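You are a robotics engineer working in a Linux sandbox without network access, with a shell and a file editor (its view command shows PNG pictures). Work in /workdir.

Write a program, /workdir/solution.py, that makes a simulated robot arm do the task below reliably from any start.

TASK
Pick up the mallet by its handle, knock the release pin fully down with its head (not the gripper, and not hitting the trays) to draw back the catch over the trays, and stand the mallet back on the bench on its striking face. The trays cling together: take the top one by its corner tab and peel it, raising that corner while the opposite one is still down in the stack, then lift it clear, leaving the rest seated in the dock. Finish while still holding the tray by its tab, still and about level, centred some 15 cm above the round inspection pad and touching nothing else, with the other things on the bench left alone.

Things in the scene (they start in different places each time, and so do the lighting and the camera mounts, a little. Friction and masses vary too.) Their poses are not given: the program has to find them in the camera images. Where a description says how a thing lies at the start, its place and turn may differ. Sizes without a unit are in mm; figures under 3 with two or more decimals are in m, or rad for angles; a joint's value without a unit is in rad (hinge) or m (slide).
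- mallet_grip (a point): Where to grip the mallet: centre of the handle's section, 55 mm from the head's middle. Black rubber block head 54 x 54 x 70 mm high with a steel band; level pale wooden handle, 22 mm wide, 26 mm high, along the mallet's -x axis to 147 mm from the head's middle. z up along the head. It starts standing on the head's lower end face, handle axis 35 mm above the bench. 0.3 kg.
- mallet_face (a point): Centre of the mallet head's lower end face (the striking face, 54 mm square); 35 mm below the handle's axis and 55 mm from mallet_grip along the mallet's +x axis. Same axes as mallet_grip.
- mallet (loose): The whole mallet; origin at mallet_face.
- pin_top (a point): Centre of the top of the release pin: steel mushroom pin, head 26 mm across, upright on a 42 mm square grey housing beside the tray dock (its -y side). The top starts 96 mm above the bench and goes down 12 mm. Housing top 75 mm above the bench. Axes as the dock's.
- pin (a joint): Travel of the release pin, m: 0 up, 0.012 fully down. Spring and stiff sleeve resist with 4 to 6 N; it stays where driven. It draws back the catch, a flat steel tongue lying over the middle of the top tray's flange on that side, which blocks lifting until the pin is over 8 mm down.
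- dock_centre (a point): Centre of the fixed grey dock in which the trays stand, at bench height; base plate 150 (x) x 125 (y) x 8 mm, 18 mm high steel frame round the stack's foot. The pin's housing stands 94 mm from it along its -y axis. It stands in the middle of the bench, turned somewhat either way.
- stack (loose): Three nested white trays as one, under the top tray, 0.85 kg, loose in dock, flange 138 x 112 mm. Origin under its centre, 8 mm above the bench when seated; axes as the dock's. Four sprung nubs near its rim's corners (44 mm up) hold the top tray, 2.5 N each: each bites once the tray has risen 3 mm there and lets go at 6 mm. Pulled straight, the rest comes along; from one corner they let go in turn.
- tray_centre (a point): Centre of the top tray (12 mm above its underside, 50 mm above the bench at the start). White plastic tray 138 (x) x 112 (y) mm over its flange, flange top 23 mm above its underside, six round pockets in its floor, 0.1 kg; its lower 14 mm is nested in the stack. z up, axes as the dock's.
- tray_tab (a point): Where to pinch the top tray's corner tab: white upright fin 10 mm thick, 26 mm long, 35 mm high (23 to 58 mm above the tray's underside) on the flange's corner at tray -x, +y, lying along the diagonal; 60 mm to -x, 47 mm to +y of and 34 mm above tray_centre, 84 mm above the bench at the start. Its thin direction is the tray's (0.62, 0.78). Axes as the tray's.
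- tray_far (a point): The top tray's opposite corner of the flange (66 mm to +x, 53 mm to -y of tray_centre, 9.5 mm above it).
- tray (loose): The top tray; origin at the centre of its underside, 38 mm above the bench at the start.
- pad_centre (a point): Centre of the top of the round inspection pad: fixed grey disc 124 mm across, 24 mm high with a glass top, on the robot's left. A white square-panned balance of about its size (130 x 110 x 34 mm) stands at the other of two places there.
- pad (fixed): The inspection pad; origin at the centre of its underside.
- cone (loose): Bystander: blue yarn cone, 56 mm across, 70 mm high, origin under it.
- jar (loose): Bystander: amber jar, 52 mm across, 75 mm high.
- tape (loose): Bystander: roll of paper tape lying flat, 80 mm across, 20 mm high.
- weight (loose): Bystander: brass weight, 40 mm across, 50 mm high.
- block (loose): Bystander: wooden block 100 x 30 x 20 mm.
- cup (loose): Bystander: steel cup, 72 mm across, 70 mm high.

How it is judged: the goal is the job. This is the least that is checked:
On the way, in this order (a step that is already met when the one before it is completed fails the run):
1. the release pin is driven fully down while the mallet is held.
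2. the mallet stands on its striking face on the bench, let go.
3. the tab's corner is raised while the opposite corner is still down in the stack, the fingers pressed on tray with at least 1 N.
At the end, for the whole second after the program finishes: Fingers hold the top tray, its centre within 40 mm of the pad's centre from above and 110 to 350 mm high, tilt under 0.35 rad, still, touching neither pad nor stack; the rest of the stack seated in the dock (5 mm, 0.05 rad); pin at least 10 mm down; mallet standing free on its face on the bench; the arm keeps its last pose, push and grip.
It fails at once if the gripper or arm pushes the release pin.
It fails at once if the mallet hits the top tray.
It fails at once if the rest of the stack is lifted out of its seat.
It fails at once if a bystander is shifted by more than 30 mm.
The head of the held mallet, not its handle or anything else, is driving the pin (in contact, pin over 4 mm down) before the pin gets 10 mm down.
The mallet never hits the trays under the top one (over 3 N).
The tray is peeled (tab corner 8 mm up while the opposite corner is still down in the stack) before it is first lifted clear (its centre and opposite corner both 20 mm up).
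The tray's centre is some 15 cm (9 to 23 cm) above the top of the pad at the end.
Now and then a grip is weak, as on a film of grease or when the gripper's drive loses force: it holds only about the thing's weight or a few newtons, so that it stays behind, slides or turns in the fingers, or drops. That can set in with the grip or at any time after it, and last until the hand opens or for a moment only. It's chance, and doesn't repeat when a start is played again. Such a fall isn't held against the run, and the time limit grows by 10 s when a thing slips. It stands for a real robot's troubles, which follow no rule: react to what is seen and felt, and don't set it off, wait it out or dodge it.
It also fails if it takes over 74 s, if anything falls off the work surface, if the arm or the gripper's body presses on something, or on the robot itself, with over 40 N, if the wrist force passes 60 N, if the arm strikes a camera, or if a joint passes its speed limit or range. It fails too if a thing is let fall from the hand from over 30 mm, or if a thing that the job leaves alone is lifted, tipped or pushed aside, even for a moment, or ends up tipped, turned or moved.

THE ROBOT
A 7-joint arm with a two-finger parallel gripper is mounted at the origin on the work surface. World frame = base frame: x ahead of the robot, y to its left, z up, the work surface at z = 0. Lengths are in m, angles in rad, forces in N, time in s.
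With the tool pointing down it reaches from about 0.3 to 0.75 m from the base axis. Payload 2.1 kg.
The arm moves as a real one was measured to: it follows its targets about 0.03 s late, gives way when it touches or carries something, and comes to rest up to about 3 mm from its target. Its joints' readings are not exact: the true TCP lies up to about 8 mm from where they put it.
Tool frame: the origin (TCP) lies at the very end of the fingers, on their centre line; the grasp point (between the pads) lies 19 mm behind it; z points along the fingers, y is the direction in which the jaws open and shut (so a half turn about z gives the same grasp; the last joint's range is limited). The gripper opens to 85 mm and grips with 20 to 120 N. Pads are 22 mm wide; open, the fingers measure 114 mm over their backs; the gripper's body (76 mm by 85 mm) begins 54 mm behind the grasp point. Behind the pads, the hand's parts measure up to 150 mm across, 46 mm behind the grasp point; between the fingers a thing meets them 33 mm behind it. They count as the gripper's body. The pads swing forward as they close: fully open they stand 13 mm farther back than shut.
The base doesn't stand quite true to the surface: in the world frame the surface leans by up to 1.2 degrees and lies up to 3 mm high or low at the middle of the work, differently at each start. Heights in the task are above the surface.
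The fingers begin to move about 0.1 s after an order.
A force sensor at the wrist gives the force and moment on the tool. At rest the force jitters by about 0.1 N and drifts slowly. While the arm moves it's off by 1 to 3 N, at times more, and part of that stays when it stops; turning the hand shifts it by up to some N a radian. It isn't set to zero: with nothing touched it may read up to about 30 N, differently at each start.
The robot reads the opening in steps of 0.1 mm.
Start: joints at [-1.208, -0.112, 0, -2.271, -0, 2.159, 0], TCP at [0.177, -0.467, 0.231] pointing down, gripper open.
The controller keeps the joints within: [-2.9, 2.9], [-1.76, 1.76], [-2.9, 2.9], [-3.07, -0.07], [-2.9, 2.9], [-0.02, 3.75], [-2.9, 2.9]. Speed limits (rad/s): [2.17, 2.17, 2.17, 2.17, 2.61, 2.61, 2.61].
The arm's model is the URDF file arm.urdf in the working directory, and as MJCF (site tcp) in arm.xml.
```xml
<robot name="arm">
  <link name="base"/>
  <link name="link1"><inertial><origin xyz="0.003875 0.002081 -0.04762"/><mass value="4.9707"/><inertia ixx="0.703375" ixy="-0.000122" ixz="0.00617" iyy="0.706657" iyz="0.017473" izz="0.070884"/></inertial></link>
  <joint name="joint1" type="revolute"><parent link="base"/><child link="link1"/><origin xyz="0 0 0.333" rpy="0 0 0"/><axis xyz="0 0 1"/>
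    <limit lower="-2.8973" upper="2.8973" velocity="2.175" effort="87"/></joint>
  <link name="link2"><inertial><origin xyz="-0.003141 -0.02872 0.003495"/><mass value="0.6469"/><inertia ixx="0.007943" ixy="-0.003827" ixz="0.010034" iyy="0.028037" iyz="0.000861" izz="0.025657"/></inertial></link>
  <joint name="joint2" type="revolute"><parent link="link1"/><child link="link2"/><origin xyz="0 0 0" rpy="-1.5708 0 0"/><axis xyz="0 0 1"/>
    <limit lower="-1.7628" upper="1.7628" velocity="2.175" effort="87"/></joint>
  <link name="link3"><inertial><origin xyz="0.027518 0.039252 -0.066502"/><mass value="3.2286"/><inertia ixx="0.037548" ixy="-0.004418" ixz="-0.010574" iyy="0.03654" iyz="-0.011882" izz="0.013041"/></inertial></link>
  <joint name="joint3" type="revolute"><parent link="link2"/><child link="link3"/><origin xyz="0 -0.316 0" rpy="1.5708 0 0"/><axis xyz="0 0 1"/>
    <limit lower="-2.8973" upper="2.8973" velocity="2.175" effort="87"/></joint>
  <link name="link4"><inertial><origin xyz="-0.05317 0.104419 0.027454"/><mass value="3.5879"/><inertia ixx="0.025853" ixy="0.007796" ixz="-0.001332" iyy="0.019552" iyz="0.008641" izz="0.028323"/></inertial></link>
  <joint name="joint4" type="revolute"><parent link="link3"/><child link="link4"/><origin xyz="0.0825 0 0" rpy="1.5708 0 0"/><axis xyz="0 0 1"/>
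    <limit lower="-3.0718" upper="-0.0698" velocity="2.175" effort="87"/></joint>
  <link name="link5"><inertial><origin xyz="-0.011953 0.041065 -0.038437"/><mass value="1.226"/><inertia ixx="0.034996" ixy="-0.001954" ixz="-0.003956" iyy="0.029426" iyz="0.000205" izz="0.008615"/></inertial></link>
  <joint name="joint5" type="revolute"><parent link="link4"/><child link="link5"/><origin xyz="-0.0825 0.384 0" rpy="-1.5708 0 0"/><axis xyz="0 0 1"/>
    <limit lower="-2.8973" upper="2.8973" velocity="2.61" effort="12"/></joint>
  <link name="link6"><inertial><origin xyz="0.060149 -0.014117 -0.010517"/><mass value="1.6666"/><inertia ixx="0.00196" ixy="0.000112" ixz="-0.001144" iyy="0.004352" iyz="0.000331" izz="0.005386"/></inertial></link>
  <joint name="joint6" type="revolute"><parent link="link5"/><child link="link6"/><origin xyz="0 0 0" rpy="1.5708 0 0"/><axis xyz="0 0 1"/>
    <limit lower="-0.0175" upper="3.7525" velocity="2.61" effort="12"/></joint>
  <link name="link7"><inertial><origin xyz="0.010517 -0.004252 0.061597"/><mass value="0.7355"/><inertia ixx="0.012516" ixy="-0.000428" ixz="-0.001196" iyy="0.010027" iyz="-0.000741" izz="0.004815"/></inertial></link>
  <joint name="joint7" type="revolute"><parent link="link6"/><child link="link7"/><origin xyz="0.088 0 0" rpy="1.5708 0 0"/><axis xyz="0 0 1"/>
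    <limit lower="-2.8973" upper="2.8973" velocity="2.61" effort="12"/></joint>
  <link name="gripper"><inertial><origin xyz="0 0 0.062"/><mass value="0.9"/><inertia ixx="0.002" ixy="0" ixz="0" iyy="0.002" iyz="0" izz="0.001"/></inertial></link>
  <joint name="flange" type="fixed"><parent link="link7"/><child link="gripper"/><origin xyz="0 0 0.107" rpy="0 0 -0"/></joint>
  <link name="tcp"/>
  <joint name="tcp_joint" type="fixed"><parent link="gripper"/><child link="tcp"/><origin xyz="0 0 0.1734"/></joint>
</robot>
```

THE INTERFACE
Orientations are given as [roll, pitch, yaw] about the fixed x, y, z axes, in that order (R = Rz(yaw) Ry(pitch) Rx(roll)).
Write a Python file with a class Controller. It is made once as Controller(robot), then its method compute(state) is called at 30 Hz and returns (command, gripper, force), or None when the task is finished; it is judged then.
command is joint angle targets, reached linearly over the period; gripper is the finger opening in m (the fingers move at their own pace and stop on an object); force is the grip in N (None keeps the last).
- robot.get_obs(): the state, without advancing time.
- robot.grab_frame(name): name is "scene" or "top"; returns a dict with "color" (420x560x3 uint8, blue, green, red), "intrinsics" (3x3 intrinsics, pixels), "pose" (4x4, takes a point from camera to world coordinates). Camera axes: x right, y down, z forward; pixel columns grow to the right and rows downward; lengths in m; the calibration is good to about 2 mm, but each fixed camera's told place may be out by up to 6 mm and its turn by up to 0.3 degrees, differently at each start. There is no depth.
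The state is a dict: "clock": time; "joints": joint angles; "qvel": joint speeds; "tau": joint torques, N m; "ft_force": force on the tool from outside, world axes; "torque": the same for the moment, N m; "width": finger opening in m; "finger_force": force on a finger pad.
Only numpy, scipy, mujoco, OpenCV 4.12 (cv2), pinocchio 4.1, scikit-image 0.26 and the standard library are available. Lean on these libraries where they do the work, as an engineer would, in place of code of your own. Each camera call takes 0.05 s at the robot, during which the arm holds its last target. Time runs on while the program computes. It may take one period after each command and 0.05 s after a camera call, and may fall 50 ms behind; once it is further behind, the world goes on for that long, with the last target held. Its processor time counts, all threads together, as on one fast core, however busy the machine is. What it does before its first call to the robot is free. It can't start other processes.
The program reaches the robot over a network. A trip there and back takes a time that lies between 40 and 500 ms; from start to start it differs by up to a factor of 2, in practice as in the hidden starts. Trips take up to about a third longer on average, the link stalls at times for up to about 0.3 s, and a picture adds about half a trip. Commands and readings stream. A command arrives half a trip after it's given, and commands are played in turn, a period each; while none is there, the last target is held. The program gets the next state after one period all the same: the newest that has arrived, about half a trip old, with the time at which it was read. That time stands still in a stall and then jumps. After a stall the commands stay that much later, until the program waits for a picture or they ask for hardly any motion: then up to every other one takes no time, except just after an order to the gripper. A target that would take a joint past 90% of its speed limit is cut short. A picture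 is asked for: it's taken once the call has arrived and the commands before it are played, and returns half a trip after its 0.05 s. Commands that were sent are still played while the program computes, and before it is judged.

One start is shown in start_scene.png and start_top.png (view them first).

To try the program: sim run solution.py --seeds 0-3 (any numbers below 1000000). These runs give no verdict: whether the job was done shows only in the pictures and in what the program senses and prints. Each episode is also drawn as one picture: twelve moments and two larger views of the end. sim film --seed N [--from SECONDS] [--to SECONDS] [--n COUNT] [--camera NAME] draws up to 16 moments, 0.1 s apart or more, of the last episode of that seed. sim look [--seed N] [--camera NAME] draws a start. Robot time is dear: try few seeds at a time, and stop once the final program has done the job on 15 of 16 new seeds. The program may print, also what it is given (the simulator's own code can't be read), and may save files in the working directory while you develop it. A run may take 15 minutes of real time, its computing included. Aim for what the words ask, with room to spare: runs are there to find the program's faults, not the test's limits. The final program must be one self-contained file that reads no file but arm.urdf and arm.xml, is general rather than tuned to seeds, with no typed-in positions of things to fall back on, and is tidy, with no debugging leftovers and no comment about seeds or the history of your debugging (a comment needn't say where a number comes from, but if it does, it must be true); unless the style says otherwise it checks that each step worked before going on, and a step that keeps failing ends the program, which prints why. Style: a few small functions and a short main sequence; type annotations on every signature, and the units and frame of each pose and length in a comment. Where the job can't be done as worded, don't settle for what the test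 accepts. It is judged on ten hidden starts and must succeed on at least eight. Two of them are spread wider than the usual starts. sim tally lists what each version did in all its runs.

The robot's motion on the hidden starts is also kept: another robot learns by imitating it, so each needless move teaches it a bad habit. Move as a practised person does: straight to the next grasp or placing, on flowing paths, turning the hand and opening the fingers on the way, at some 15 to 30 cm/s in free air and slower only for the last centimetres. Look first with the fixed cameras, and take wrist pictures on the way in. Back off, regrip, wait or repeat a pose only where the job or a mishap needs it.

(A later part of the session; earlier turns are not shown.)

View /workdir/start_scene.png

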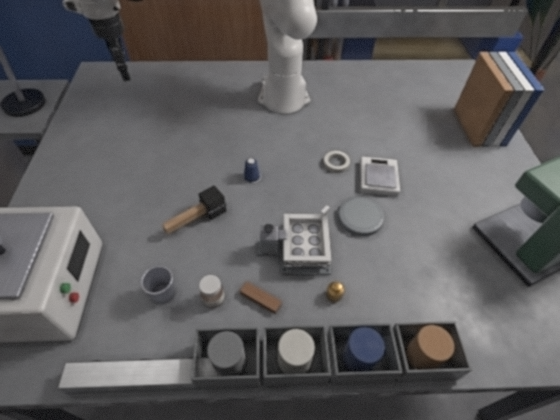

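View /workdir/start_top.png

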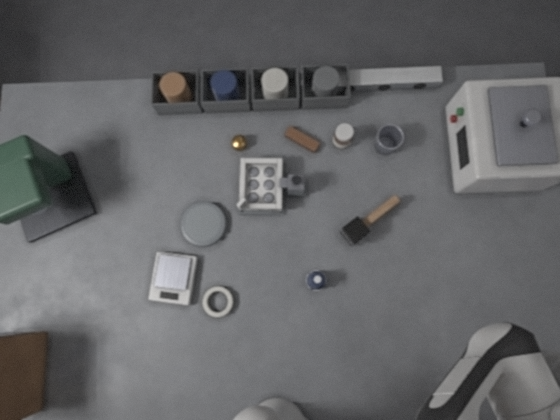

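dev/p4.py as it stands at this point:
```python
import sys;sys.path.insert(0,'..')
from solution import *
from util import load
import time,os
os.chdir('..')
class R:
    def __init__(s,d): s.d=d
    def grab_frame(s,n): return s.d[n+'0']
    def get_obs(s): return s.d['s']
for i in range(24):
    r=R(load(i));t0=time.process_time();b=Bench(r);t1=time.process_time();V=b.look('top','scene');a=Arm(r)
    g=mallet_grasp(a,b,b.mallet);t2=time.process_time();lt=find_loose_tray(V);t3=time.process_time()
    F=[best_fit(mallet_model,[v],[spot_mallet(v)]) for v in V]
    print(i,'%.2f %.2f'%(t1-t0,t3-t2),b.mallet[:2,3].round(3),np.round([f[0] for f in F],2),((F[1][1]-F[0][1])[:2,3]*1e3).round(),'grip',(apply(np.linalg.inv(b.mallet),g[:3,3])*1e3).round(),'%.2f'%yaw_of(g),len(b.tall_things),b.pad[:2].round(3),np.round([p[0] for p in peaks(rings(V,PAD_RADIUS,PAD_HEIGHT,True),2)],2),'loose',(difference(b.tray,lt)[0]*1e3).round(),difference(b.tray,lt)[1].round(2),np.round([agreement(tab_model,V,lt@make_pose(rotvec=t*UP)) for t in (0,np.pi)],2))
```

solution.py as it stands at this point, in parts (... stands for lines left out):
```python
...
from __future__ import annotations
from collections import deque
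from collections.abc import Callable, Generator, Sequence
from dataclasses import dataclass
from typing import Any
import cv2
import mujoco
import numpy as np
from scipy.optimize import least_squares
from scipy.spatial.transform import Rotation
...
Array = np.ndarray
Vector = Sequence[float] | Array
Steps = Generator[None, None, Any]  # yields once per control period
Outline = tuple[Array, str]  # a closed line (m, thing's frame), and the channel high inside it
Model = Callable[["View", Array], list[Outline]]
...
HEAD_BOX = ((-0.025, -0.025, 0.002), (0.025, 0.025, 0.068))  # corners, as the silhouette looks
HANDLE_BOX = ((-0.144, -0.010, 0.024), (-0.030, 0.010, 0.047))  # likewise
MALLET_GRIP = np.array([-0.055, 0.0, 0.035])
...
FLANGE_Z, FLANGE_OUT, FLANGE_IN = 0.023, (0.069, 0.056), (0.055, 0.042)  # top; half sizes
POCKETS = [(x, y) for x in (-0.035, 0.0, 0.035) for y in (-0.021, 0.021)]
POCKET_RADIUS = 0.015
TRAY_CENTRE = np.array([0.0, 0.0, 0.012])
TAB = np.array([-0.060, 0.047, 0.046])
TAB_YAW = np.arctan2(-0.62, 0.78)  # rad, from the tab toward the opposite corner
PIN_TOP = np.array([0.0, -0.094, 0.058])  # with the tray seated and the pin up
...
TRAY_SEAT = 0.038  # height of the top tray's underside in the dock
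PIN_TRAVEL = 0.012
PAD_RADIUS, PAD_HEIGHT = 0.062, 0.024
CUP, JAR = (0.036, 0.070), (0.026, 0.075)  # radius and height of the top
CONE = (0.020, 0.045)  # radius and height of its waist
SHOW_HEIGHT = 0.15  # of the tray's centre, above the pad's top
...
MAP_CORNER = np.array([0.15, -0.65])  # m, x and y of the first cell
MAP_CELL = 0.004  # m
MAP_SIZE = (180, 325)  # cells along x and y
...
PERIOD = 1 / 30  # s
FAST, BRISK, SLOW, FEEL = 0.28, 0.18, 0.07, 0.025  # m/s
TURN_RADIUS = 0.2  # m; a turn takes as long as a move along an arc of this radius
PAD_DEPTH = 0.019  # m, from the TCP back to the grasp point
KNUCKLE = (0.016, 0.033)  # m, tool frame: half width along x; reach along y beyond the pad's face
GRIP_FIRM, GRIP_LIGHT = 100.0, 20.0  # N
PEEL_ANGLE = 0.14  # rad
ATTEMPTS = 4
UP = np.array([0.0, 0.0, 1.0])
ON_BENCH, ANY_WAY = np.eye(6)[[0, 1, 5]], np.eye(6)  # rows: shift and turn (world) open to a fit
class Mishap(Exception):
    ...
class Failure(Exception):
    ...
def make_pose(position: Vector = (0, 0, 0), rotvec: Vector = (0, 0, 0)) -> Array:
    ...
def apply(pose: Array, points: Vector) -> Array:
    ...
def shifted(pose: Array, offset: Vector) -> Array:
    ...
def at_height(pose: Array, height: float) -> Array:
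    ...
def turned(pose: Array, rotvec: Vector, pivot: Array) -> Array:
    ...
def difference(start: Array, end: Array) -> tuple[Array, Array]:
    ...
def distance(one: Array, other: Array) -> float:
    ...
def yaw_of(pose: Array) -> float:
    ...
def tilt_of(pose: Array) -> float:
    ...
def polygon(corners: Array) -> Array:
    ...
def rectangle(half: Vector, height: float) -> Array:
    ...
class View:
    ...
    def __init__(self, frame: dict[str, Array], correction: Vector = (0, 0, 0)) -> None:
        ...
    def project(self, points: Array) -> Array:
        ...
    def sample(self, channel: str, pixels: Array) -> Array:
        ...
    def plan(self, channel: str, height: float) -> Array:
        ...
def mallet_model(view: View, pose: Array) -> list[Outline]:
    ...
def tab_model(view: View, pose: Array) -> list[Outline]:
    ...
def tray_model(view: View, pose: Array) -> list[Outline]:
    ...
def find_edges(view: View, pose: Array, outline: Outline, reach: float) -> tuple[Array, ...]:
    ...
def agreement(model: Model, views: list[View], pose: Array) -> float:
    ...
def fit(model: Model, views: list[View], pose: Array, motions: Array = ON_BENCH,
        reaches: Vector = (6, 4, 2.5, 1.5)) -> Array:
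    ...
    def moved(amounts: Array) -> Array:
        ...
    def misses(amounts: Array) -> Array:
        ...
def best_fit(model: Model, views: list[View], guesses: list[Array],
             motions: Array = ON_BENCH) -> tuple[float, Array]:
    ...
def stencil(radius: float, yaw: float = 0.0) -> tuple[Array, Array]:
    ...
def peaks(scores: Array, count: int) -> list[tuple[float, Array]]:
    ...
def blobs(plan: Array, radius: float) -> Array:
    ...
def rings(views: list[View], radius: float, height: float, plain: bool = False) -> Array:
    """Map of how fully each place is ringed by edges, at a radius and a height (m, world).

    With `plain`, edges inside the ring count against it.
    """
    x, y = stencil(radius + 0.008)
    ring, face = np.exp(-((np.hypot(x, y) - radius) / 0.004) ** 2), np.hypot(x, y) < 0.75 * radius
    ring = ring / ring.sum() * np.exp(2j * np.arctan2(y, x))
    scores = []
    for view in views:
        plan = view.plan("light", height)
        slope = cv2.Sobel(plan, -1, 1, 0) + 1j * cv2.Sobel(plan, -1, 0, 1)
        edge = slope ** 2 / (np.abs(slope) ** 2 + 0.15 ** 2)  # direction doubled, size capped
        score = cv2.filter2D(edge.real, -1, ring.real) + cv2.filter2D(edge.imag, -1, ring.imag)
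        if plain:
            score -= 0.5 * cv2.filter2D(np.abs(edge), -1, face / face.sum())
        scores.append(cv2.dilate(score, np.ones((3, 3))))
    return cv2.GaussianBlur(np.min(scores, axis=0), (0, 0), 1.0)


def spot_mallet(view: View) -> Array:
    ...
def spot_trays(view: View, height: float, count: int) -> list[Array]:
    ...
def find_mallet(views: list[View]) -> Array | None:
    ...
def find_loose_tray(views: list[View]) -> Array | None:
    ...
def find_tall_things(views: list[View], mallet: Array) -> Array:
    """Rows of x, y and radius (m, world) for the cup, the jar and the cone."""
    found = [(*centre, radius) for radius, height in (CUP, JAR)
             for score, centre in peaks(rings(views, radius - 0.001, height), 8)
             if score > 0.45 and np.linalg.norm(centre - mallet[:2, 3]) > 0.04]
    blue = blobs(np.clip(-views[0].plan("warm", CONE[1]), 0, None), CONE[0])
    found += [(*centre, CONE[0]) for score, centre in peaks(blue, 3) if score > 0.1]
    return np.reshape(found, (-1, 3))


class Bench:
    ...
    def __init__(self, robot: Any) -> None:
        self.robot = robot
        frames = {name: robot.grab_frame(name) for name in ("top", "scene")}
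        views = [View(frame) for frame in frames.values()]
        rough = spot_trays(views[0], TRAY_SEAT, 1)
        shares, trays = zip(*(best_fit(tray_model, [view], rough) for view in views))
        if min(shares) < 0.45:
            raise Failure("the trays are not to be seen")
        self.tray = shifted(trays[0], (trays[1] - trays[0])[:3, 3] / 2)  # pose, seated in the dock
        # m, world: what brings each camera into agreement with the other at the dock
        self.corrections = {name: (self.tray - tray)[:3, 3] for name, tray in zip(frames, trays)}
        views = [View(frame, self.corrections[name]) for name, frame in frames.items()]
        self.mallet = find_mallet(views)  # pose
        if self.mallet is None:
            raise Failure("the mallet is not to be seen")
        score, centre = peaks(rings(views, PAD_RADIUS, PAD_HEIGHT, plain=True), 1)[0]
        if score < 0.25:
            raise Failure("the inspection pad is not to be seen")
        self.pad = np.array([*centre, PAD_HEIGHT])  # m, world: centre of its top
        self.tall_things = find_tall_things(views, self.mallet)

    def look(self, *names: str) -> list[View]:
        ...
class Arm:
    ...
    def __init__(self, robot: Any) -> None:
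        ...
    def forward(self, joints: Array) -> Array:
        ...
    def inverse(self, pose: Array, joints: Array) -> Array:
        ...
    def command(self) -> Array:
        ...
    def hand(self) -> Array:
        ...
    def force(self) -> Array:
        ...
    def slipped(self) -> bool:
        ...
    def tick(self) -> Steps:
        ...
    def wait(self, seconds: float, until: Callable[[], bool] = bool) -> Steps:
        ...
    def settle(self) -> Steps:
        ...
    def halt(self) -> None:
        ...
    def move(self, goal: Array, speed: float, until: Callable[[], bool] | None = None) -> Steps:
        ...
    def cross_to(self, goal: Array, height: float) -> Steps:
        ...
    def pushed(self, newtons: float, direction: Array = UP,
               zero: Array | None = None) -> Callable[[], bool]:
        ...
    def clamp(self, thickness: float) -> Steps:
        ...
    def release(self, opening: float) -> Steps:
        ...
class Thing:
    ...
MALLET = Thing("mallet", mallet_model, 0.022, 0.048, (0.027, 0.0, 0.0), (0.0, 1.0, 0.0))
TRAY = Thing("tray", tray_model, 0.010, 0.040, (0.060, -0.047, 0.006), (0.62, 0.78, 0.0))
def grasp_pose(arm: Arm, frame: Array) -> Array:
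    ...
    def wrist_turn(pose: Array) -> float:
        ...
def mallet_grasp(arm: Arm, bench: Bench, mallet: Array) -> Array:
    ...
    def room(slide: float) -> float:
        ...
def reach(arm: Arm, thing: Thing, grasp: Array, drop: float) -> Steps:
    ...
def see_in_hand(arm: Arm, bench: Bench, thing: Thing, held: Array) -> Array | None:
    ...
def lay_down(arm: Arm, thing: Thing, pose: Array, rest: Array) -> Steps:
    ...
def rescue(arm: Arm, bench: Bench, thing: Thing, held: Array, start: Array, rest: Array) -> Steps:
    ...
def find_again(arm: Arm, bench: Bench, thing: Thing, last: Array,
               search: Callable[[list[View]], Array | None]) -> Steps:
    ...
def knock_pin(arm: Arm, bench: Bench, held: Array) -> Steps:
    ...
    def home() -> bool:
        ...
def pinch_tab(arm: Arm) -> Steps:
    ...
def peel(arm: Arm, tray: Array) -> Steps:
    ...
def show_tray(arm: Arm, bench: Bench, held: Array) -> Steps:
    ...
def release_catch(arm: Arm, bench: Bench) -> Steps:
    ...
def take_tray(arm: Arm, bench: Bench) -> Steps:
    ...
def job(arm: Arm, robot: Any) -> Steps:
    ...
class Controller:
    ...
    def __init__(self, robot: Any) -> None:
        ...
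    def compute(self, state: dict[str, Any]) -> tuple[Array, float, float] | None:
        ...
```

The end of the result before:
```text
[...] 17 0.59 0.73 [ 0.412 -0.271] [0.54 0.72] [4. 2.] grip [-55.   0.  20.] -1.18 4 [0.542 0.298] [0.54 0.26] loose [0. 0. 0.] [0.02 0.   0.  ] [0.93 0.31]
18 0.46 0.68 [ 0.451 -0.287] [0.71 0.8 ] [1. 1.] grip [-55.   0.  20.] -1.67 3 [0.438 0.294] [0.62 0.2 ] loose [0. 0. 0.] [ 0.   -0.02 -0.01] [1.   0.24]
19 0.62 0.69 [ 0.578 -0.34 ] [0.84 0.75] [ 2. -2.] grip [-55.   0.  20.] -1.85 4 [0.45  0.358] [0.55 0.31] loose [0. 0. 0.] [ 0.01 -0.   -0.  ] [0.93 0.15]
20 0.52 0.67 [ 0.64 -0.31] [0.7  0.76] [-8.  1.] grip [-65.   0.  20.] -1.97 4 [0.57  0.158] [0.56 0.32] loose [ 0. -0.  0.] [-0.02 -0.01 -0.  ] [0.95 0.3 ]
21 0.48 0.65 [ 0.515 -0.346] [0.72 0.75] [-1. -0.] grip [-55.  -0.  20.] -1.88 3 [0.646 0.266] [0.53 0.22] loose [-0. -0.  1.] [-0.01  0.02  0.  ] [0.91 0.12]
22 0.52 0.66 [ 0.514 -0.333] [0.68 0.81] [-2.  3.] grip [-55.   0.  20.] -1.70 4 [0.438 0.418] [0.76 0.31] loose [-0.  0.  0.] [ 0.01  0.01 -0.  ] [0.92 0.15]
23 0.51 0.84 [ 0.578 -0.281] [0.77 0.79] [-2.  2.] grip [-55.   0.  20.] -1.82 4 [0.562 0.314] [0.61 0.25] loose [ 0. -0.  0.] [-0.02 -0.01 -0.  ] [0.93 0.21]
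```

```bash
cd /workdir; sed -i 's/return cv2.GaussianBlur(np.min(scores, axis=0)/return cv2.GaussianBlur(np.mean(scores, axis=0)/; s/if score > 0.45 and np.linalg/if score > 0.5 and np.linalg/; s/if score < 0.25:/if score < 0.3:/' solution.py; cd dev; python p4.py | sed 's/.*grip//;s/loose.*//' | paste - -; cat > go.sh <<'E'
#!/bin/bash
cd /workdir; cat solution.py dev/wrap.py ${2:+dev/$2} > dev/run.py; sim run dev/run.py --seeds $1 | sed 's/(forces smoothed.*limit)//' | grep -v printed:
E
chmod +x go.sh; ./go.sh 1-5
```

```text
 [-95.   0.  20.] -1.19 4 [0.474 0.382] [0.62 0.25] 	 [-55.   0.  20.] -1.80 3 [0.646 0.238] [0.52 0.23] 
 [-55.   0.  20.] -1.50 3 [0.482 0.334] [0.58 0.29] 	 [-55.  -0.  20.] -1.74 4 [0.534 0.358] [0.71 0.27] 
 [-55.   0.  29.] -1.19 4 [0.442 0.326] [0.62 0.32] 	 [-55.   0.  20.] -1.51 4 [0.614 0.226] [0.53 0.16] 
 [-55.   0.  20.] -1.13 4 [0.506 0.366] [0.64 0.22] 	 [-55.  -0.  20.] -1.52 4 [0.57  0.338] [0.54 0.21] 
 [-55.  -0.  20.] -1.37 5 [0.426 0.318] [0.62 0.3 ] 	 [-55.   0.  20.] -1.97 5 [0.41  0.366] [0.55 0.3 ] 
 [-55.   0.  20.] -1.30 5 [0.366 0.302] [0.57 0.34] 	 [-55.   0.  20.] -1.69 4 [0.642 0.334] [0.62 0.31] 
 [-55.   0.  20.] -1.16 4 [0.594 0.246] [0.59 0.29] 	 [-55.   0.  20.] -1.73 5 [0.438 0.41 ] [0.55 0.32] 
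 [-55.  -0.  20.] -0.97 4 [0.546 0.282] [0.61 0.37] 	 [-55.  -0.  20.] -1.20 4 [0.418 0.43 ] [0.63 0.3 ] 
 [-55.   0.  20.] -1.29 4 [0.578 0.318] [0.6  0.33] 	 [-55.   0.  20.] -1.18 4 [0.542 0.302] [0.61 0.29] 
 [-55.   0.  20.] -1.67 3 [0.43  0.294] [0.65 0.27] 	 [-55.   0.  20.] -1.85 4 [0.442 0.35 ] [0.59 0.32] 
 [-65.   0.  20.] -1.97 5 [0.57  0.158] [0.57 0.33] 	 [-55.  -0.  20.] -1.88 4 [0.65  0.266] [0.58 0.28] 
 [-55.   0.  20.] -1.70 4 [0.438 0.418] [0.77 0.32] 	 [-55.   0.  20.] -1.82 5 [0.558 0.314] [0.63 0.29] 
seed 1: ran (21.27 s, 0.36 s of it while the program computed)
  peaks : {'wrist_N': 14.65, 'joint_speed': 0.5}
      see mallet 6.2 [-3.7  0.2 -5.1] [0.012 0.005 0.   ] share 0.48
      again mallet 10.6 [-0.1  1.8  0. ] [0.   0.   0.03] share 0.59
      see tray 19.2 [-2.4 -5.3  1.3] [0.002 0.003 0.   ] share 0.76
    Done: the tray is held level over the pad.
    /workdir/dev/data/log_104676815.pkl
seed 2: ran (23.88 s, 0.24 s of it while the program computed)
  peaks : {'wrist_N': 18.1, 'joint_speed': 0.37}
      see mallet 5.9 [-0.2 -1.6 -3.2] [ 0.017 -0.003  0.   ] share 0.64
      again mallet 9.8 [4.1 3.4 0. ] [0.   0.   0.01] share 0.51
    Tray: the grip went weak.
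      again tray 16.0 [ 1.2 -0.8  0. ] [0.    0.    0.018] share 0.73
      see tray 21.7 [0.5 1.2 0.1] [0.001 0.002 0.   ] share 0.83
    Done: the tray is held level over the pad.
    /workdir/dev/data/log_111546313.pkl
seed 3: ran (18.42 s, 0.24 s of it while the program computed)
  peaks : {'wrist_N': 14.53, 'joint_speed': 0.35}
      see mallet 5.1 [ 0.2  1.6 -3. ] [ 0.013  0.001 -0.   ] share 0.62
      again mallet 8.5 [0.  1.6 0. ] [0.    0.    0.009] share 0.65
      see tray 16.3 [-0.2 -0.6 -3.5] [-0.023 -0.029 -0.   ] share 0.86
    Done: the tray is held level over the pad.
    /workdir/dev/data/log_98861279.pkl
seed 4: ran (19.72 s, 0.27 s of it while the program computed)
  peaks : {'wrist_N': 15.35, 'joint_speed': 0.41}
      see mallet 6.0 [-0.4 -4.3  6.2] [-0.059 -0.024 -0.   ] share 0.56
      again mallet 9.7 [-4.  -1.3  0. ] [ 0.     0.    -0.082] share 0.52
      see tray 17.6 [-0.4 -1.1  5.2] [0.009 0.012 0.   ] share 0.83
    Done: the tray is held level over the pad.
    /workdir/dev/data/log_102218950.pkl
seed 5: ran (20.22 s, 0.28 s of it while the program computed)
  peaks : {'wrist_N': 13.31, 'joint_speed': 0.42}
      see mallet 6.0 [-0.4 -4.1 -1.2] [ 0.007  0.    -0.   ] share 0.64
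      again mallet 9.9 [1.9 0.8 0. ] [0.    0.    0.011] share 0.51
      see tray 18.1 [ 0.9  2.8 -2.5] [0.017 0.021 0.   ] share 0.79
    Done: the tray is held level over the pad.
    /workdir/dev/data/log_138590335.pkl
seed 1 drawn, picture: /workdir/pics/film_31_1.png
seed 2 drawn, picture: /workdir/pics/film_31_2.png
seed 3 drawn, picture: /workdir/pics/film_31_3.png
seed 4 drawn, picture: /workdir/pics/film_31_4.png
seed 5 drawn, picture: /workdir/pics/film_31_5.png
5 run
```

```bash
cd /workdir/dev; python plot.py data/log_111546313.pkl 0 99 z.png; python plot.py data/log_102218950.pkl 0 99 z2.png
cat > summ.py <<'E'
import sys,pickle,numpy as np
np.set_printoptions(precision=1,suppress=True,linewidth=220)
for fn in sys.argv[1:]:
    L=pickle.load(open(fn,'rb'))[0];segs=[]
    for l in L:
        if not segs or segs[-1][0]['tag']!=l['tag']: segs.append([])
        segs[-1].append(l)
    o=fn[-13:-4]
    for k,s in enumerate(segs):
        F=np.array([l['ft_force'] for l in s]);t=s[0]['tag']
        if t=='reach': o+=' | reach Fz %.1f'%(F[-30:,2].max()-np.median(F[:,2]))
        if t=='knock_pin':
            top=max(l['tcp'][2,3] for l in s);z=np.array([l['tcp'][2,3] for l in s]);S=s+segs[k+1][:15];F=np.array([l['ft_force'] for l in S]);j=F[:,2].argmax();o+=' | knock %.1f depth %.1f'%(F[j,2]-np.median(F[:,2]),1e3*(s[0]['cmd'][2,3]+.096-S[j]['tcp'][2,3]))
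        if t=='pinch_tab':
            d=(F-F[3])@s[0]['cmd'][:3,1];o+=' | pinch %.1f shift %.1f'%(abs(d).max(),1e3*(segs[k+1][-1]['cmd']-s[0]['cmd'])[:3,3]@s[0]['cmd'][:3,1]);F0=F[3];o+=' after %s'%(segs[k+1][-1]['ft_force']-F0)
        if t=='peel':
            F=np.array([l['ft_force'] for l in s+segs[k+1][:15]])-F0;o+=' | peel z %.1f..%.1f lat %.1f'%(F[:,2].min(),F[:,2].max(),np.hypot(*F[:,:2].T).max())
    print(o)
E
python summ.py data/log_{104676815,111546313,98861279,102218950,138590335}.pkl
```

View /workdir/dev/z.png

View /workdir/dev/z2.png

View /workdir/pics/film_31_4.png

```text
104676815 | reach Fz 2.1 | knock 5.4 depth 96.4 | knock 15.6 depth 153.2 | reach Fz 1.9 | pinch 1.0 shift 1.5 after [ 0.1 -0.8 -0.3] | peel z -4.3..0.1 lat 1.6
111546313 | reach Fz 1.5 | knock 4.7 depth 96.1 | knock 18.2 depth 146.4 | reach Fz 2.3 | pinch 1.0 shift 0.6 after [ 0.1 -0.8 -0.3] | peel z -0.6..0.3 lat 1.1 | reach Fz 0.2 | pinch 0.5 shift -0.0 after [-0.7 -0.   1.6] | peel z -4.6..2.9 lat 1.8
_98861279 | reach Fz 1.6 | knock 5.6 depth 95.9 | knock 21.0 depth 147.9 | reach Fz 2.0 | pinch 1.7 shift -2.4 after [-0.2  1.8  0.7] | peel z -4.7..2.0 lat 1.8
102218950 | reach Fz 2.0 | knock 5.1 depth 95.3 | knock 16.1 depth 150.2 | reach Fz 2.6 | pinch 2.0 shift -4.2 after [ 1.4  2.3 -1. ] | peel z -3.8..1.1 lat 3.6
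138590335 | reach Fz 1.8 | knock 4.6 depth 95.9 | knock 29.3 depth 145.7 | reach Fz 1.8 | pinch 1.1 shift -3.2 after [-0.4  1.3  1.4] | peel z -4.0..2.3 lat 1.9
```

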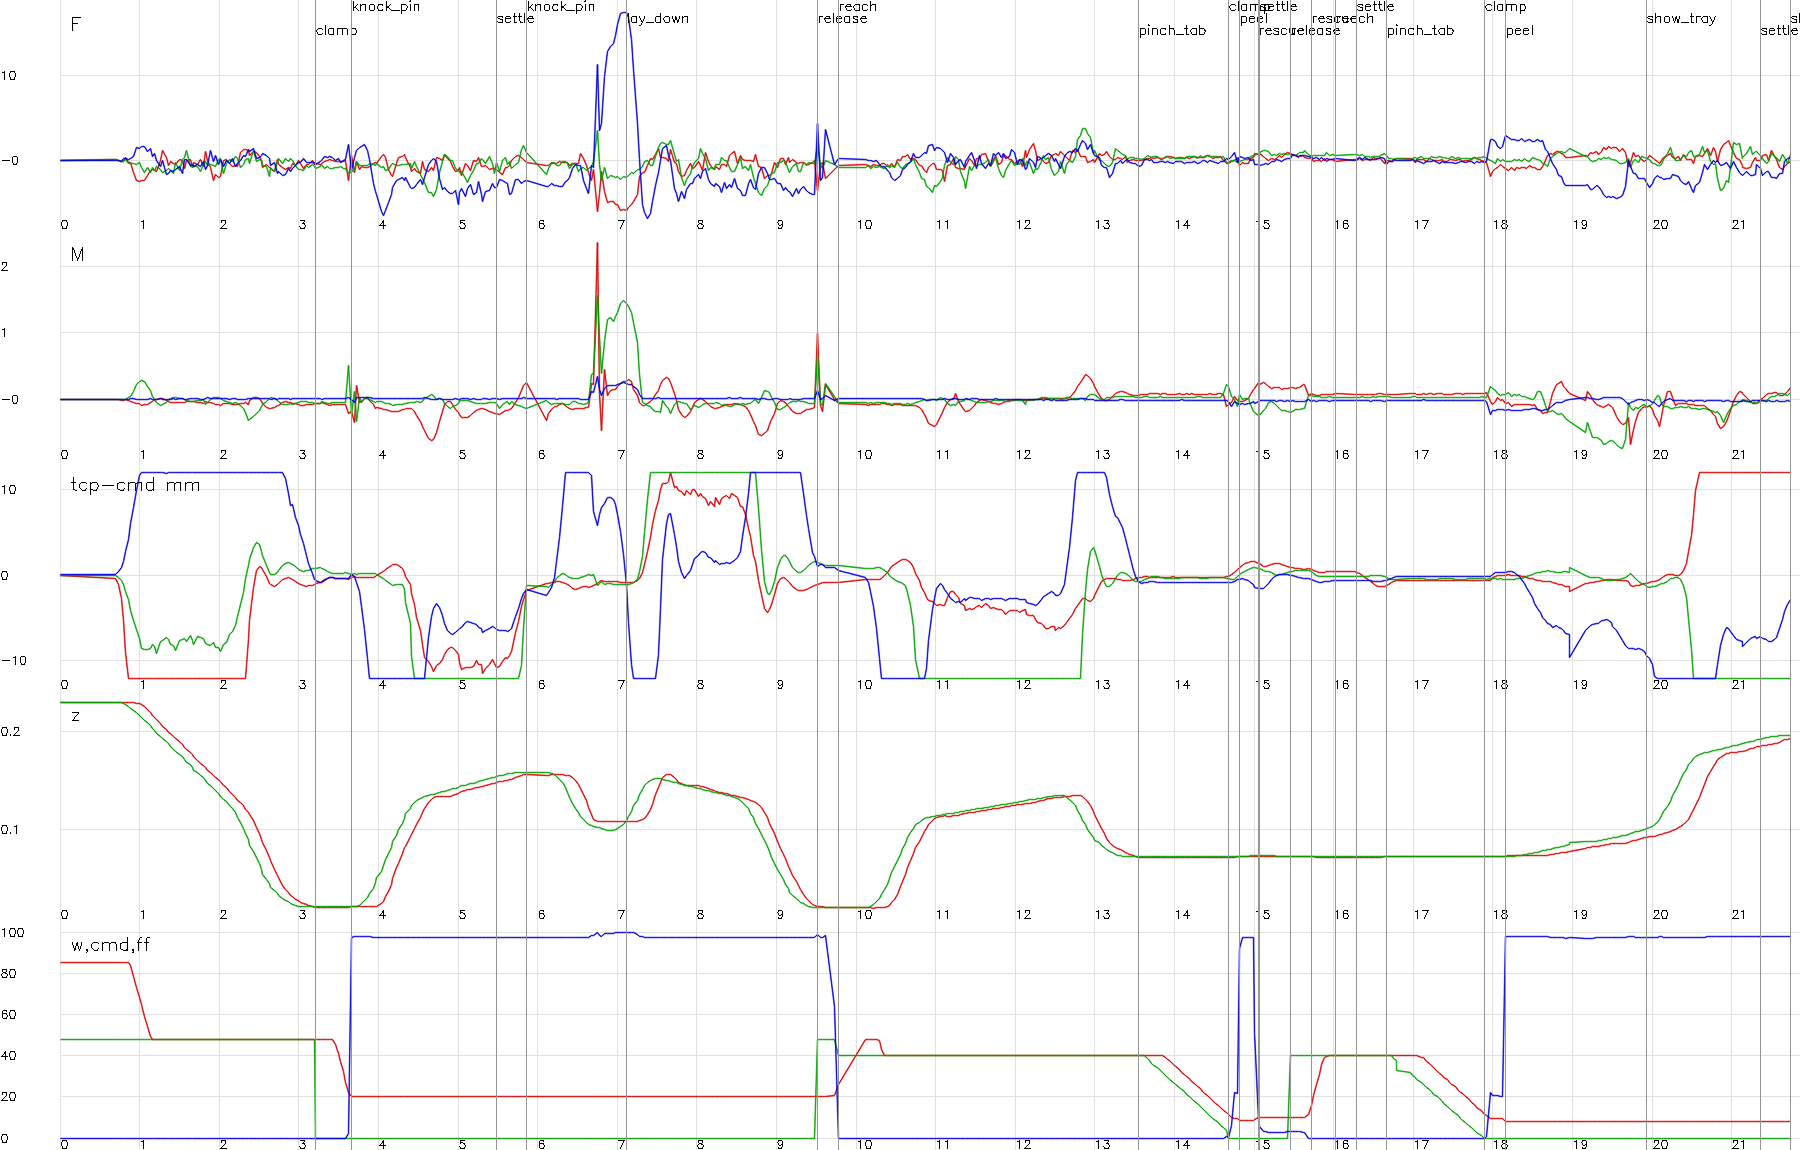

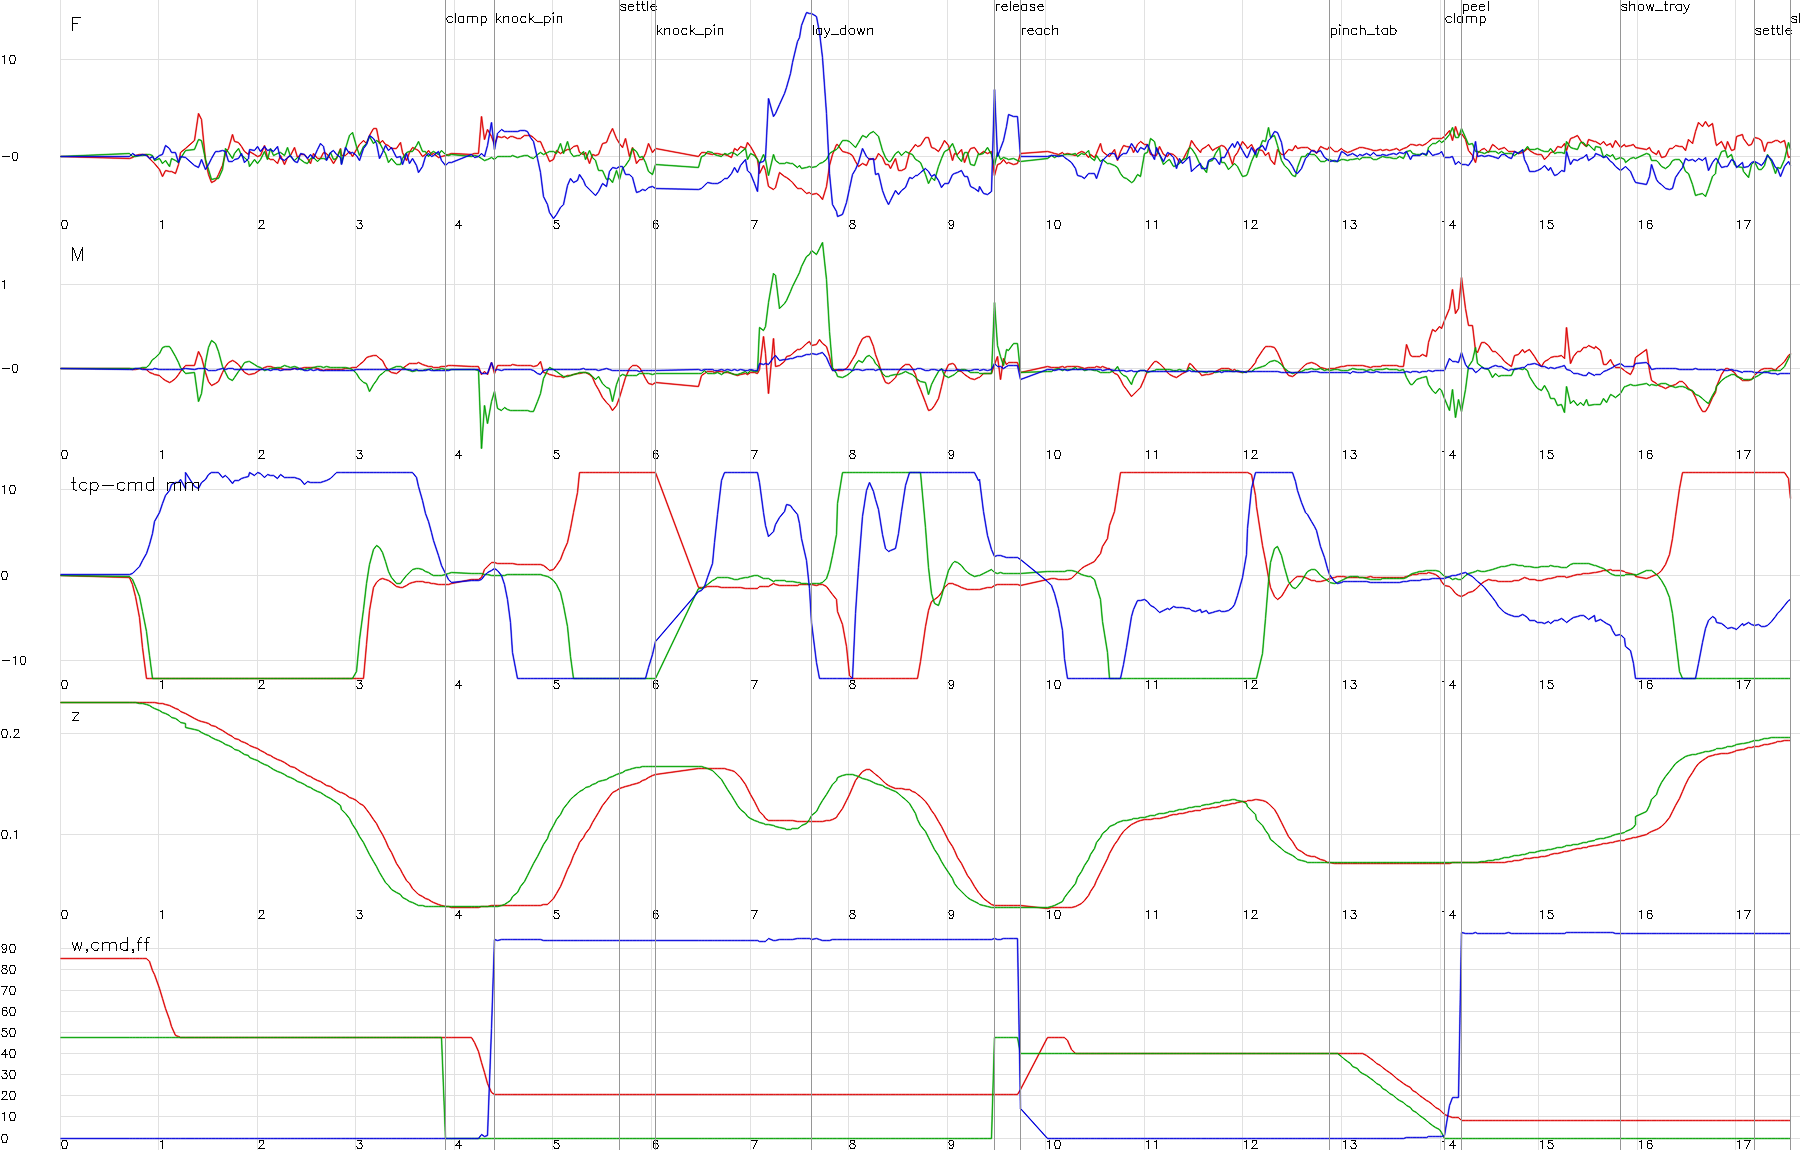

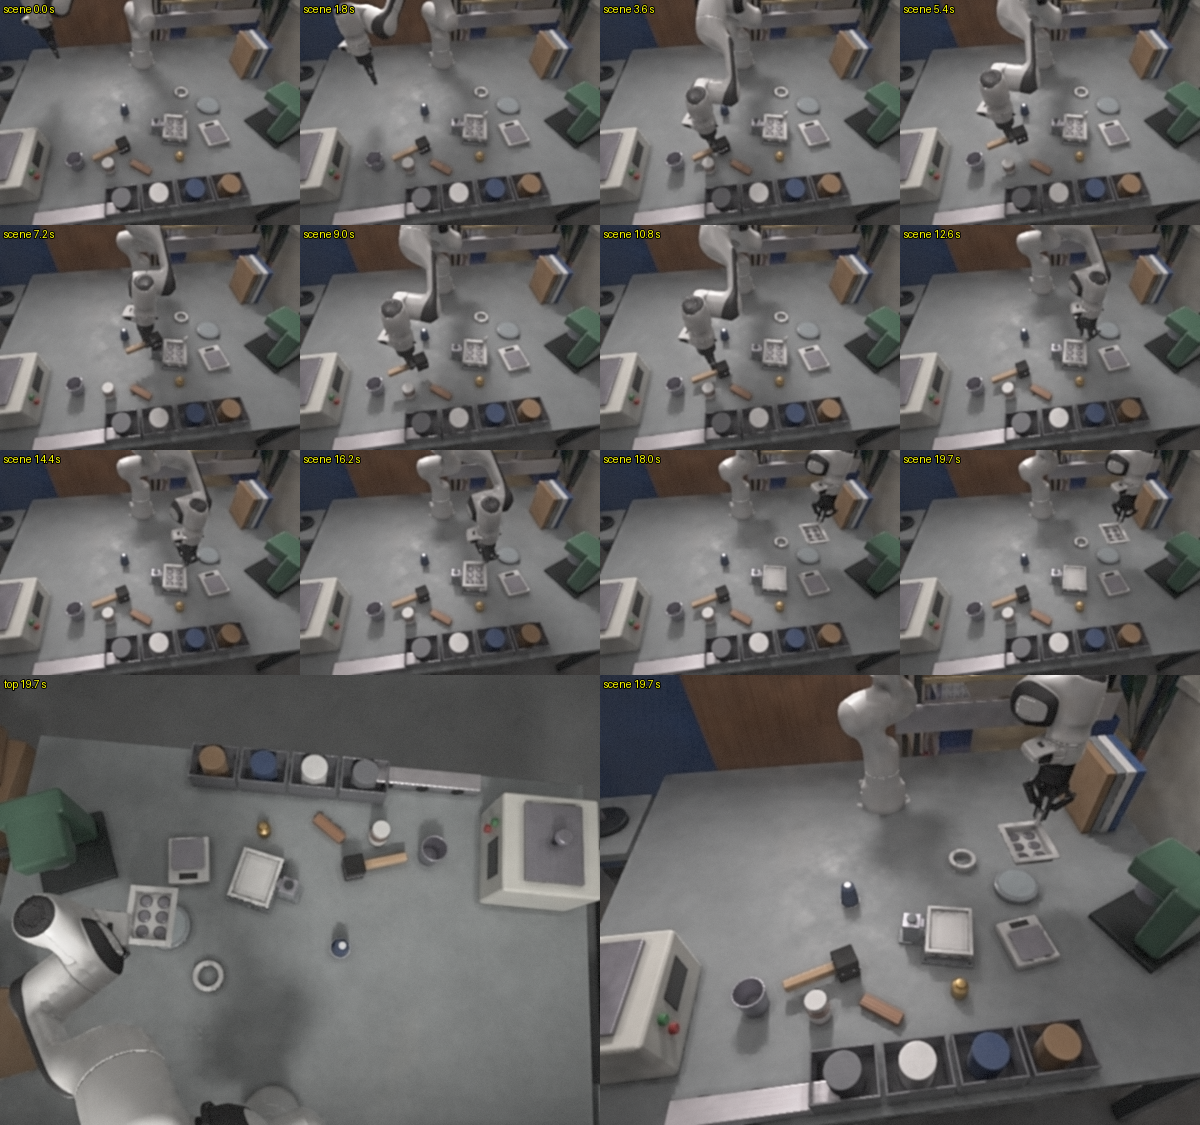

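```bash
cd /workdir/dev; cat > inj.tmpl <<'E'

class Inj:
    """Loosen the fingers `DELAY` s into step `STEP`, for `DUR` s or until the hand opens."""
    def __init__(s): s.t0=None; s.done=False; s.w=None
    def __call__(s,names,st,a,out):
        if s.t0 is None and STEP in names: s.t0=st['clock']+DELAY
        if s.t0 is None or s.done or st['clock']<s.t0: return out
        if s.w is None: s.w=W; print('  inject at %.2f'%st['clock'])
        if out[1]>.03 or st['clock']>s.t0+DUR: s.done=True; s.tend=st['clock']; return out
        if st['finger_force']<.5 and st['clock']>s.t0+.9: s.w=0.
        return out[0],s.w,20.
INJECT=Inj
_cc=Controller.compute
def _c2(s,st):
    if GREASE and s.inj.w is not None and (not s.inj.done or st['clock']<s.inj.tend+.4): st=dict(st,true_ff=st['finger_force'],finger_force=97.)
    return _cc(s,st)
Controller.compute=_c2
E
mk(){ (echo "STEP,DELAY,DUR,W,GREASE='$2',$3,$4,$5,$6"; sed "s/st\['finger_force'\]<.5/st.get('true_ff',st['finger_force'])<.5/" inj.tmpl) > $1; }
declare -f mk > mk.sh
mk injA.py knock_pin 0.9 99 0.0213 False; ./go.sh 6 injA.py;  mk injB.py show_tray 0.6 99 0.0093 False; ./go.sh 7 injB.py
```

```text
seed 6: ran (30.3 s, 0.25 s of it while the program computed)
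  peaks : {'wrist_N': 15.89, 'joint_speed': 0.6}
      inject at 4.80
      see mallet 5.7 [ 0.  -0.1 -2.2] [-0.005 -0.002  0.   ] share 0.60
      again mallet 9.8 [-5.4 -0.4  0. ] [ 0.     0.    -0.002] share 0.56
    Tray: it is held fast in the stack.
      again tray 16.3 [4.4 0.4 0. ] [ 0.     0.    -0.011] share 0.87
    Tray: it is held fast in the stack.
      again tray 21.6 [ 0.5 -0.1  0. ] [0.    0.    0.003] share 0.82
      see tray 28.0 [-2.3 -5.4  3. ] [ 0.005  0.006 -0.   ] share 0.75
    Done: the tray is held level over the pad.
    /workdir/dev/data/log_270057583.pkl
seed 6 drawn, picture: /workdir/pics/film_32_6.png
1 run
seed 7: ran (33.02 s, 0.29 s of it while the program computed)
  peaks : {'wrist_N': 18.14, 'joint_speed': 0.35}
      see mallet 5.7 [-0.3 -2.  -1.9] [-0.019 -0.004 -0.   ] share 0.63
      again mallet 9.6 [-3.3  1.2  0. ] [0.    0.    0.012] share 0.66
    Tray: the grip went weak.
      again tray 15.8 [-2.  -0.5  0. ] [0.    0.    0.022] share 0.80
    Tray: the grip went weak.
      again tray 19.2 [5.9 1.2 0. ] [ 0.     0.    -0.022] share 0.89
    Tray: the grip went weak.
      again tray 22.5 [-0.1 -1.6  0. ] [0.   0.   0.02] share 0.83
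      inject at 26.87
      see tray 27.9 [ 0.5  1.3 -2.1] [ 0.018  0.022 -0.   ] share 0.84
    Tray: it does not stay level in the fingers.
      see tray 28.6 [ 0.9  2.2 -1.6] [ 0.009  0.012 -0.   ] share 0.82
      again tray 30.9 [ 3.7 -1.7  0. ] [ 0.     0.    -0.004] share 0.53
    Stopped: the tray could not be brought over the pad.
    /workdir/dev/data/log_346298885.pkl
seed 7 drawn, picture: /workdir/pics/film_33_7.png
1 run
```

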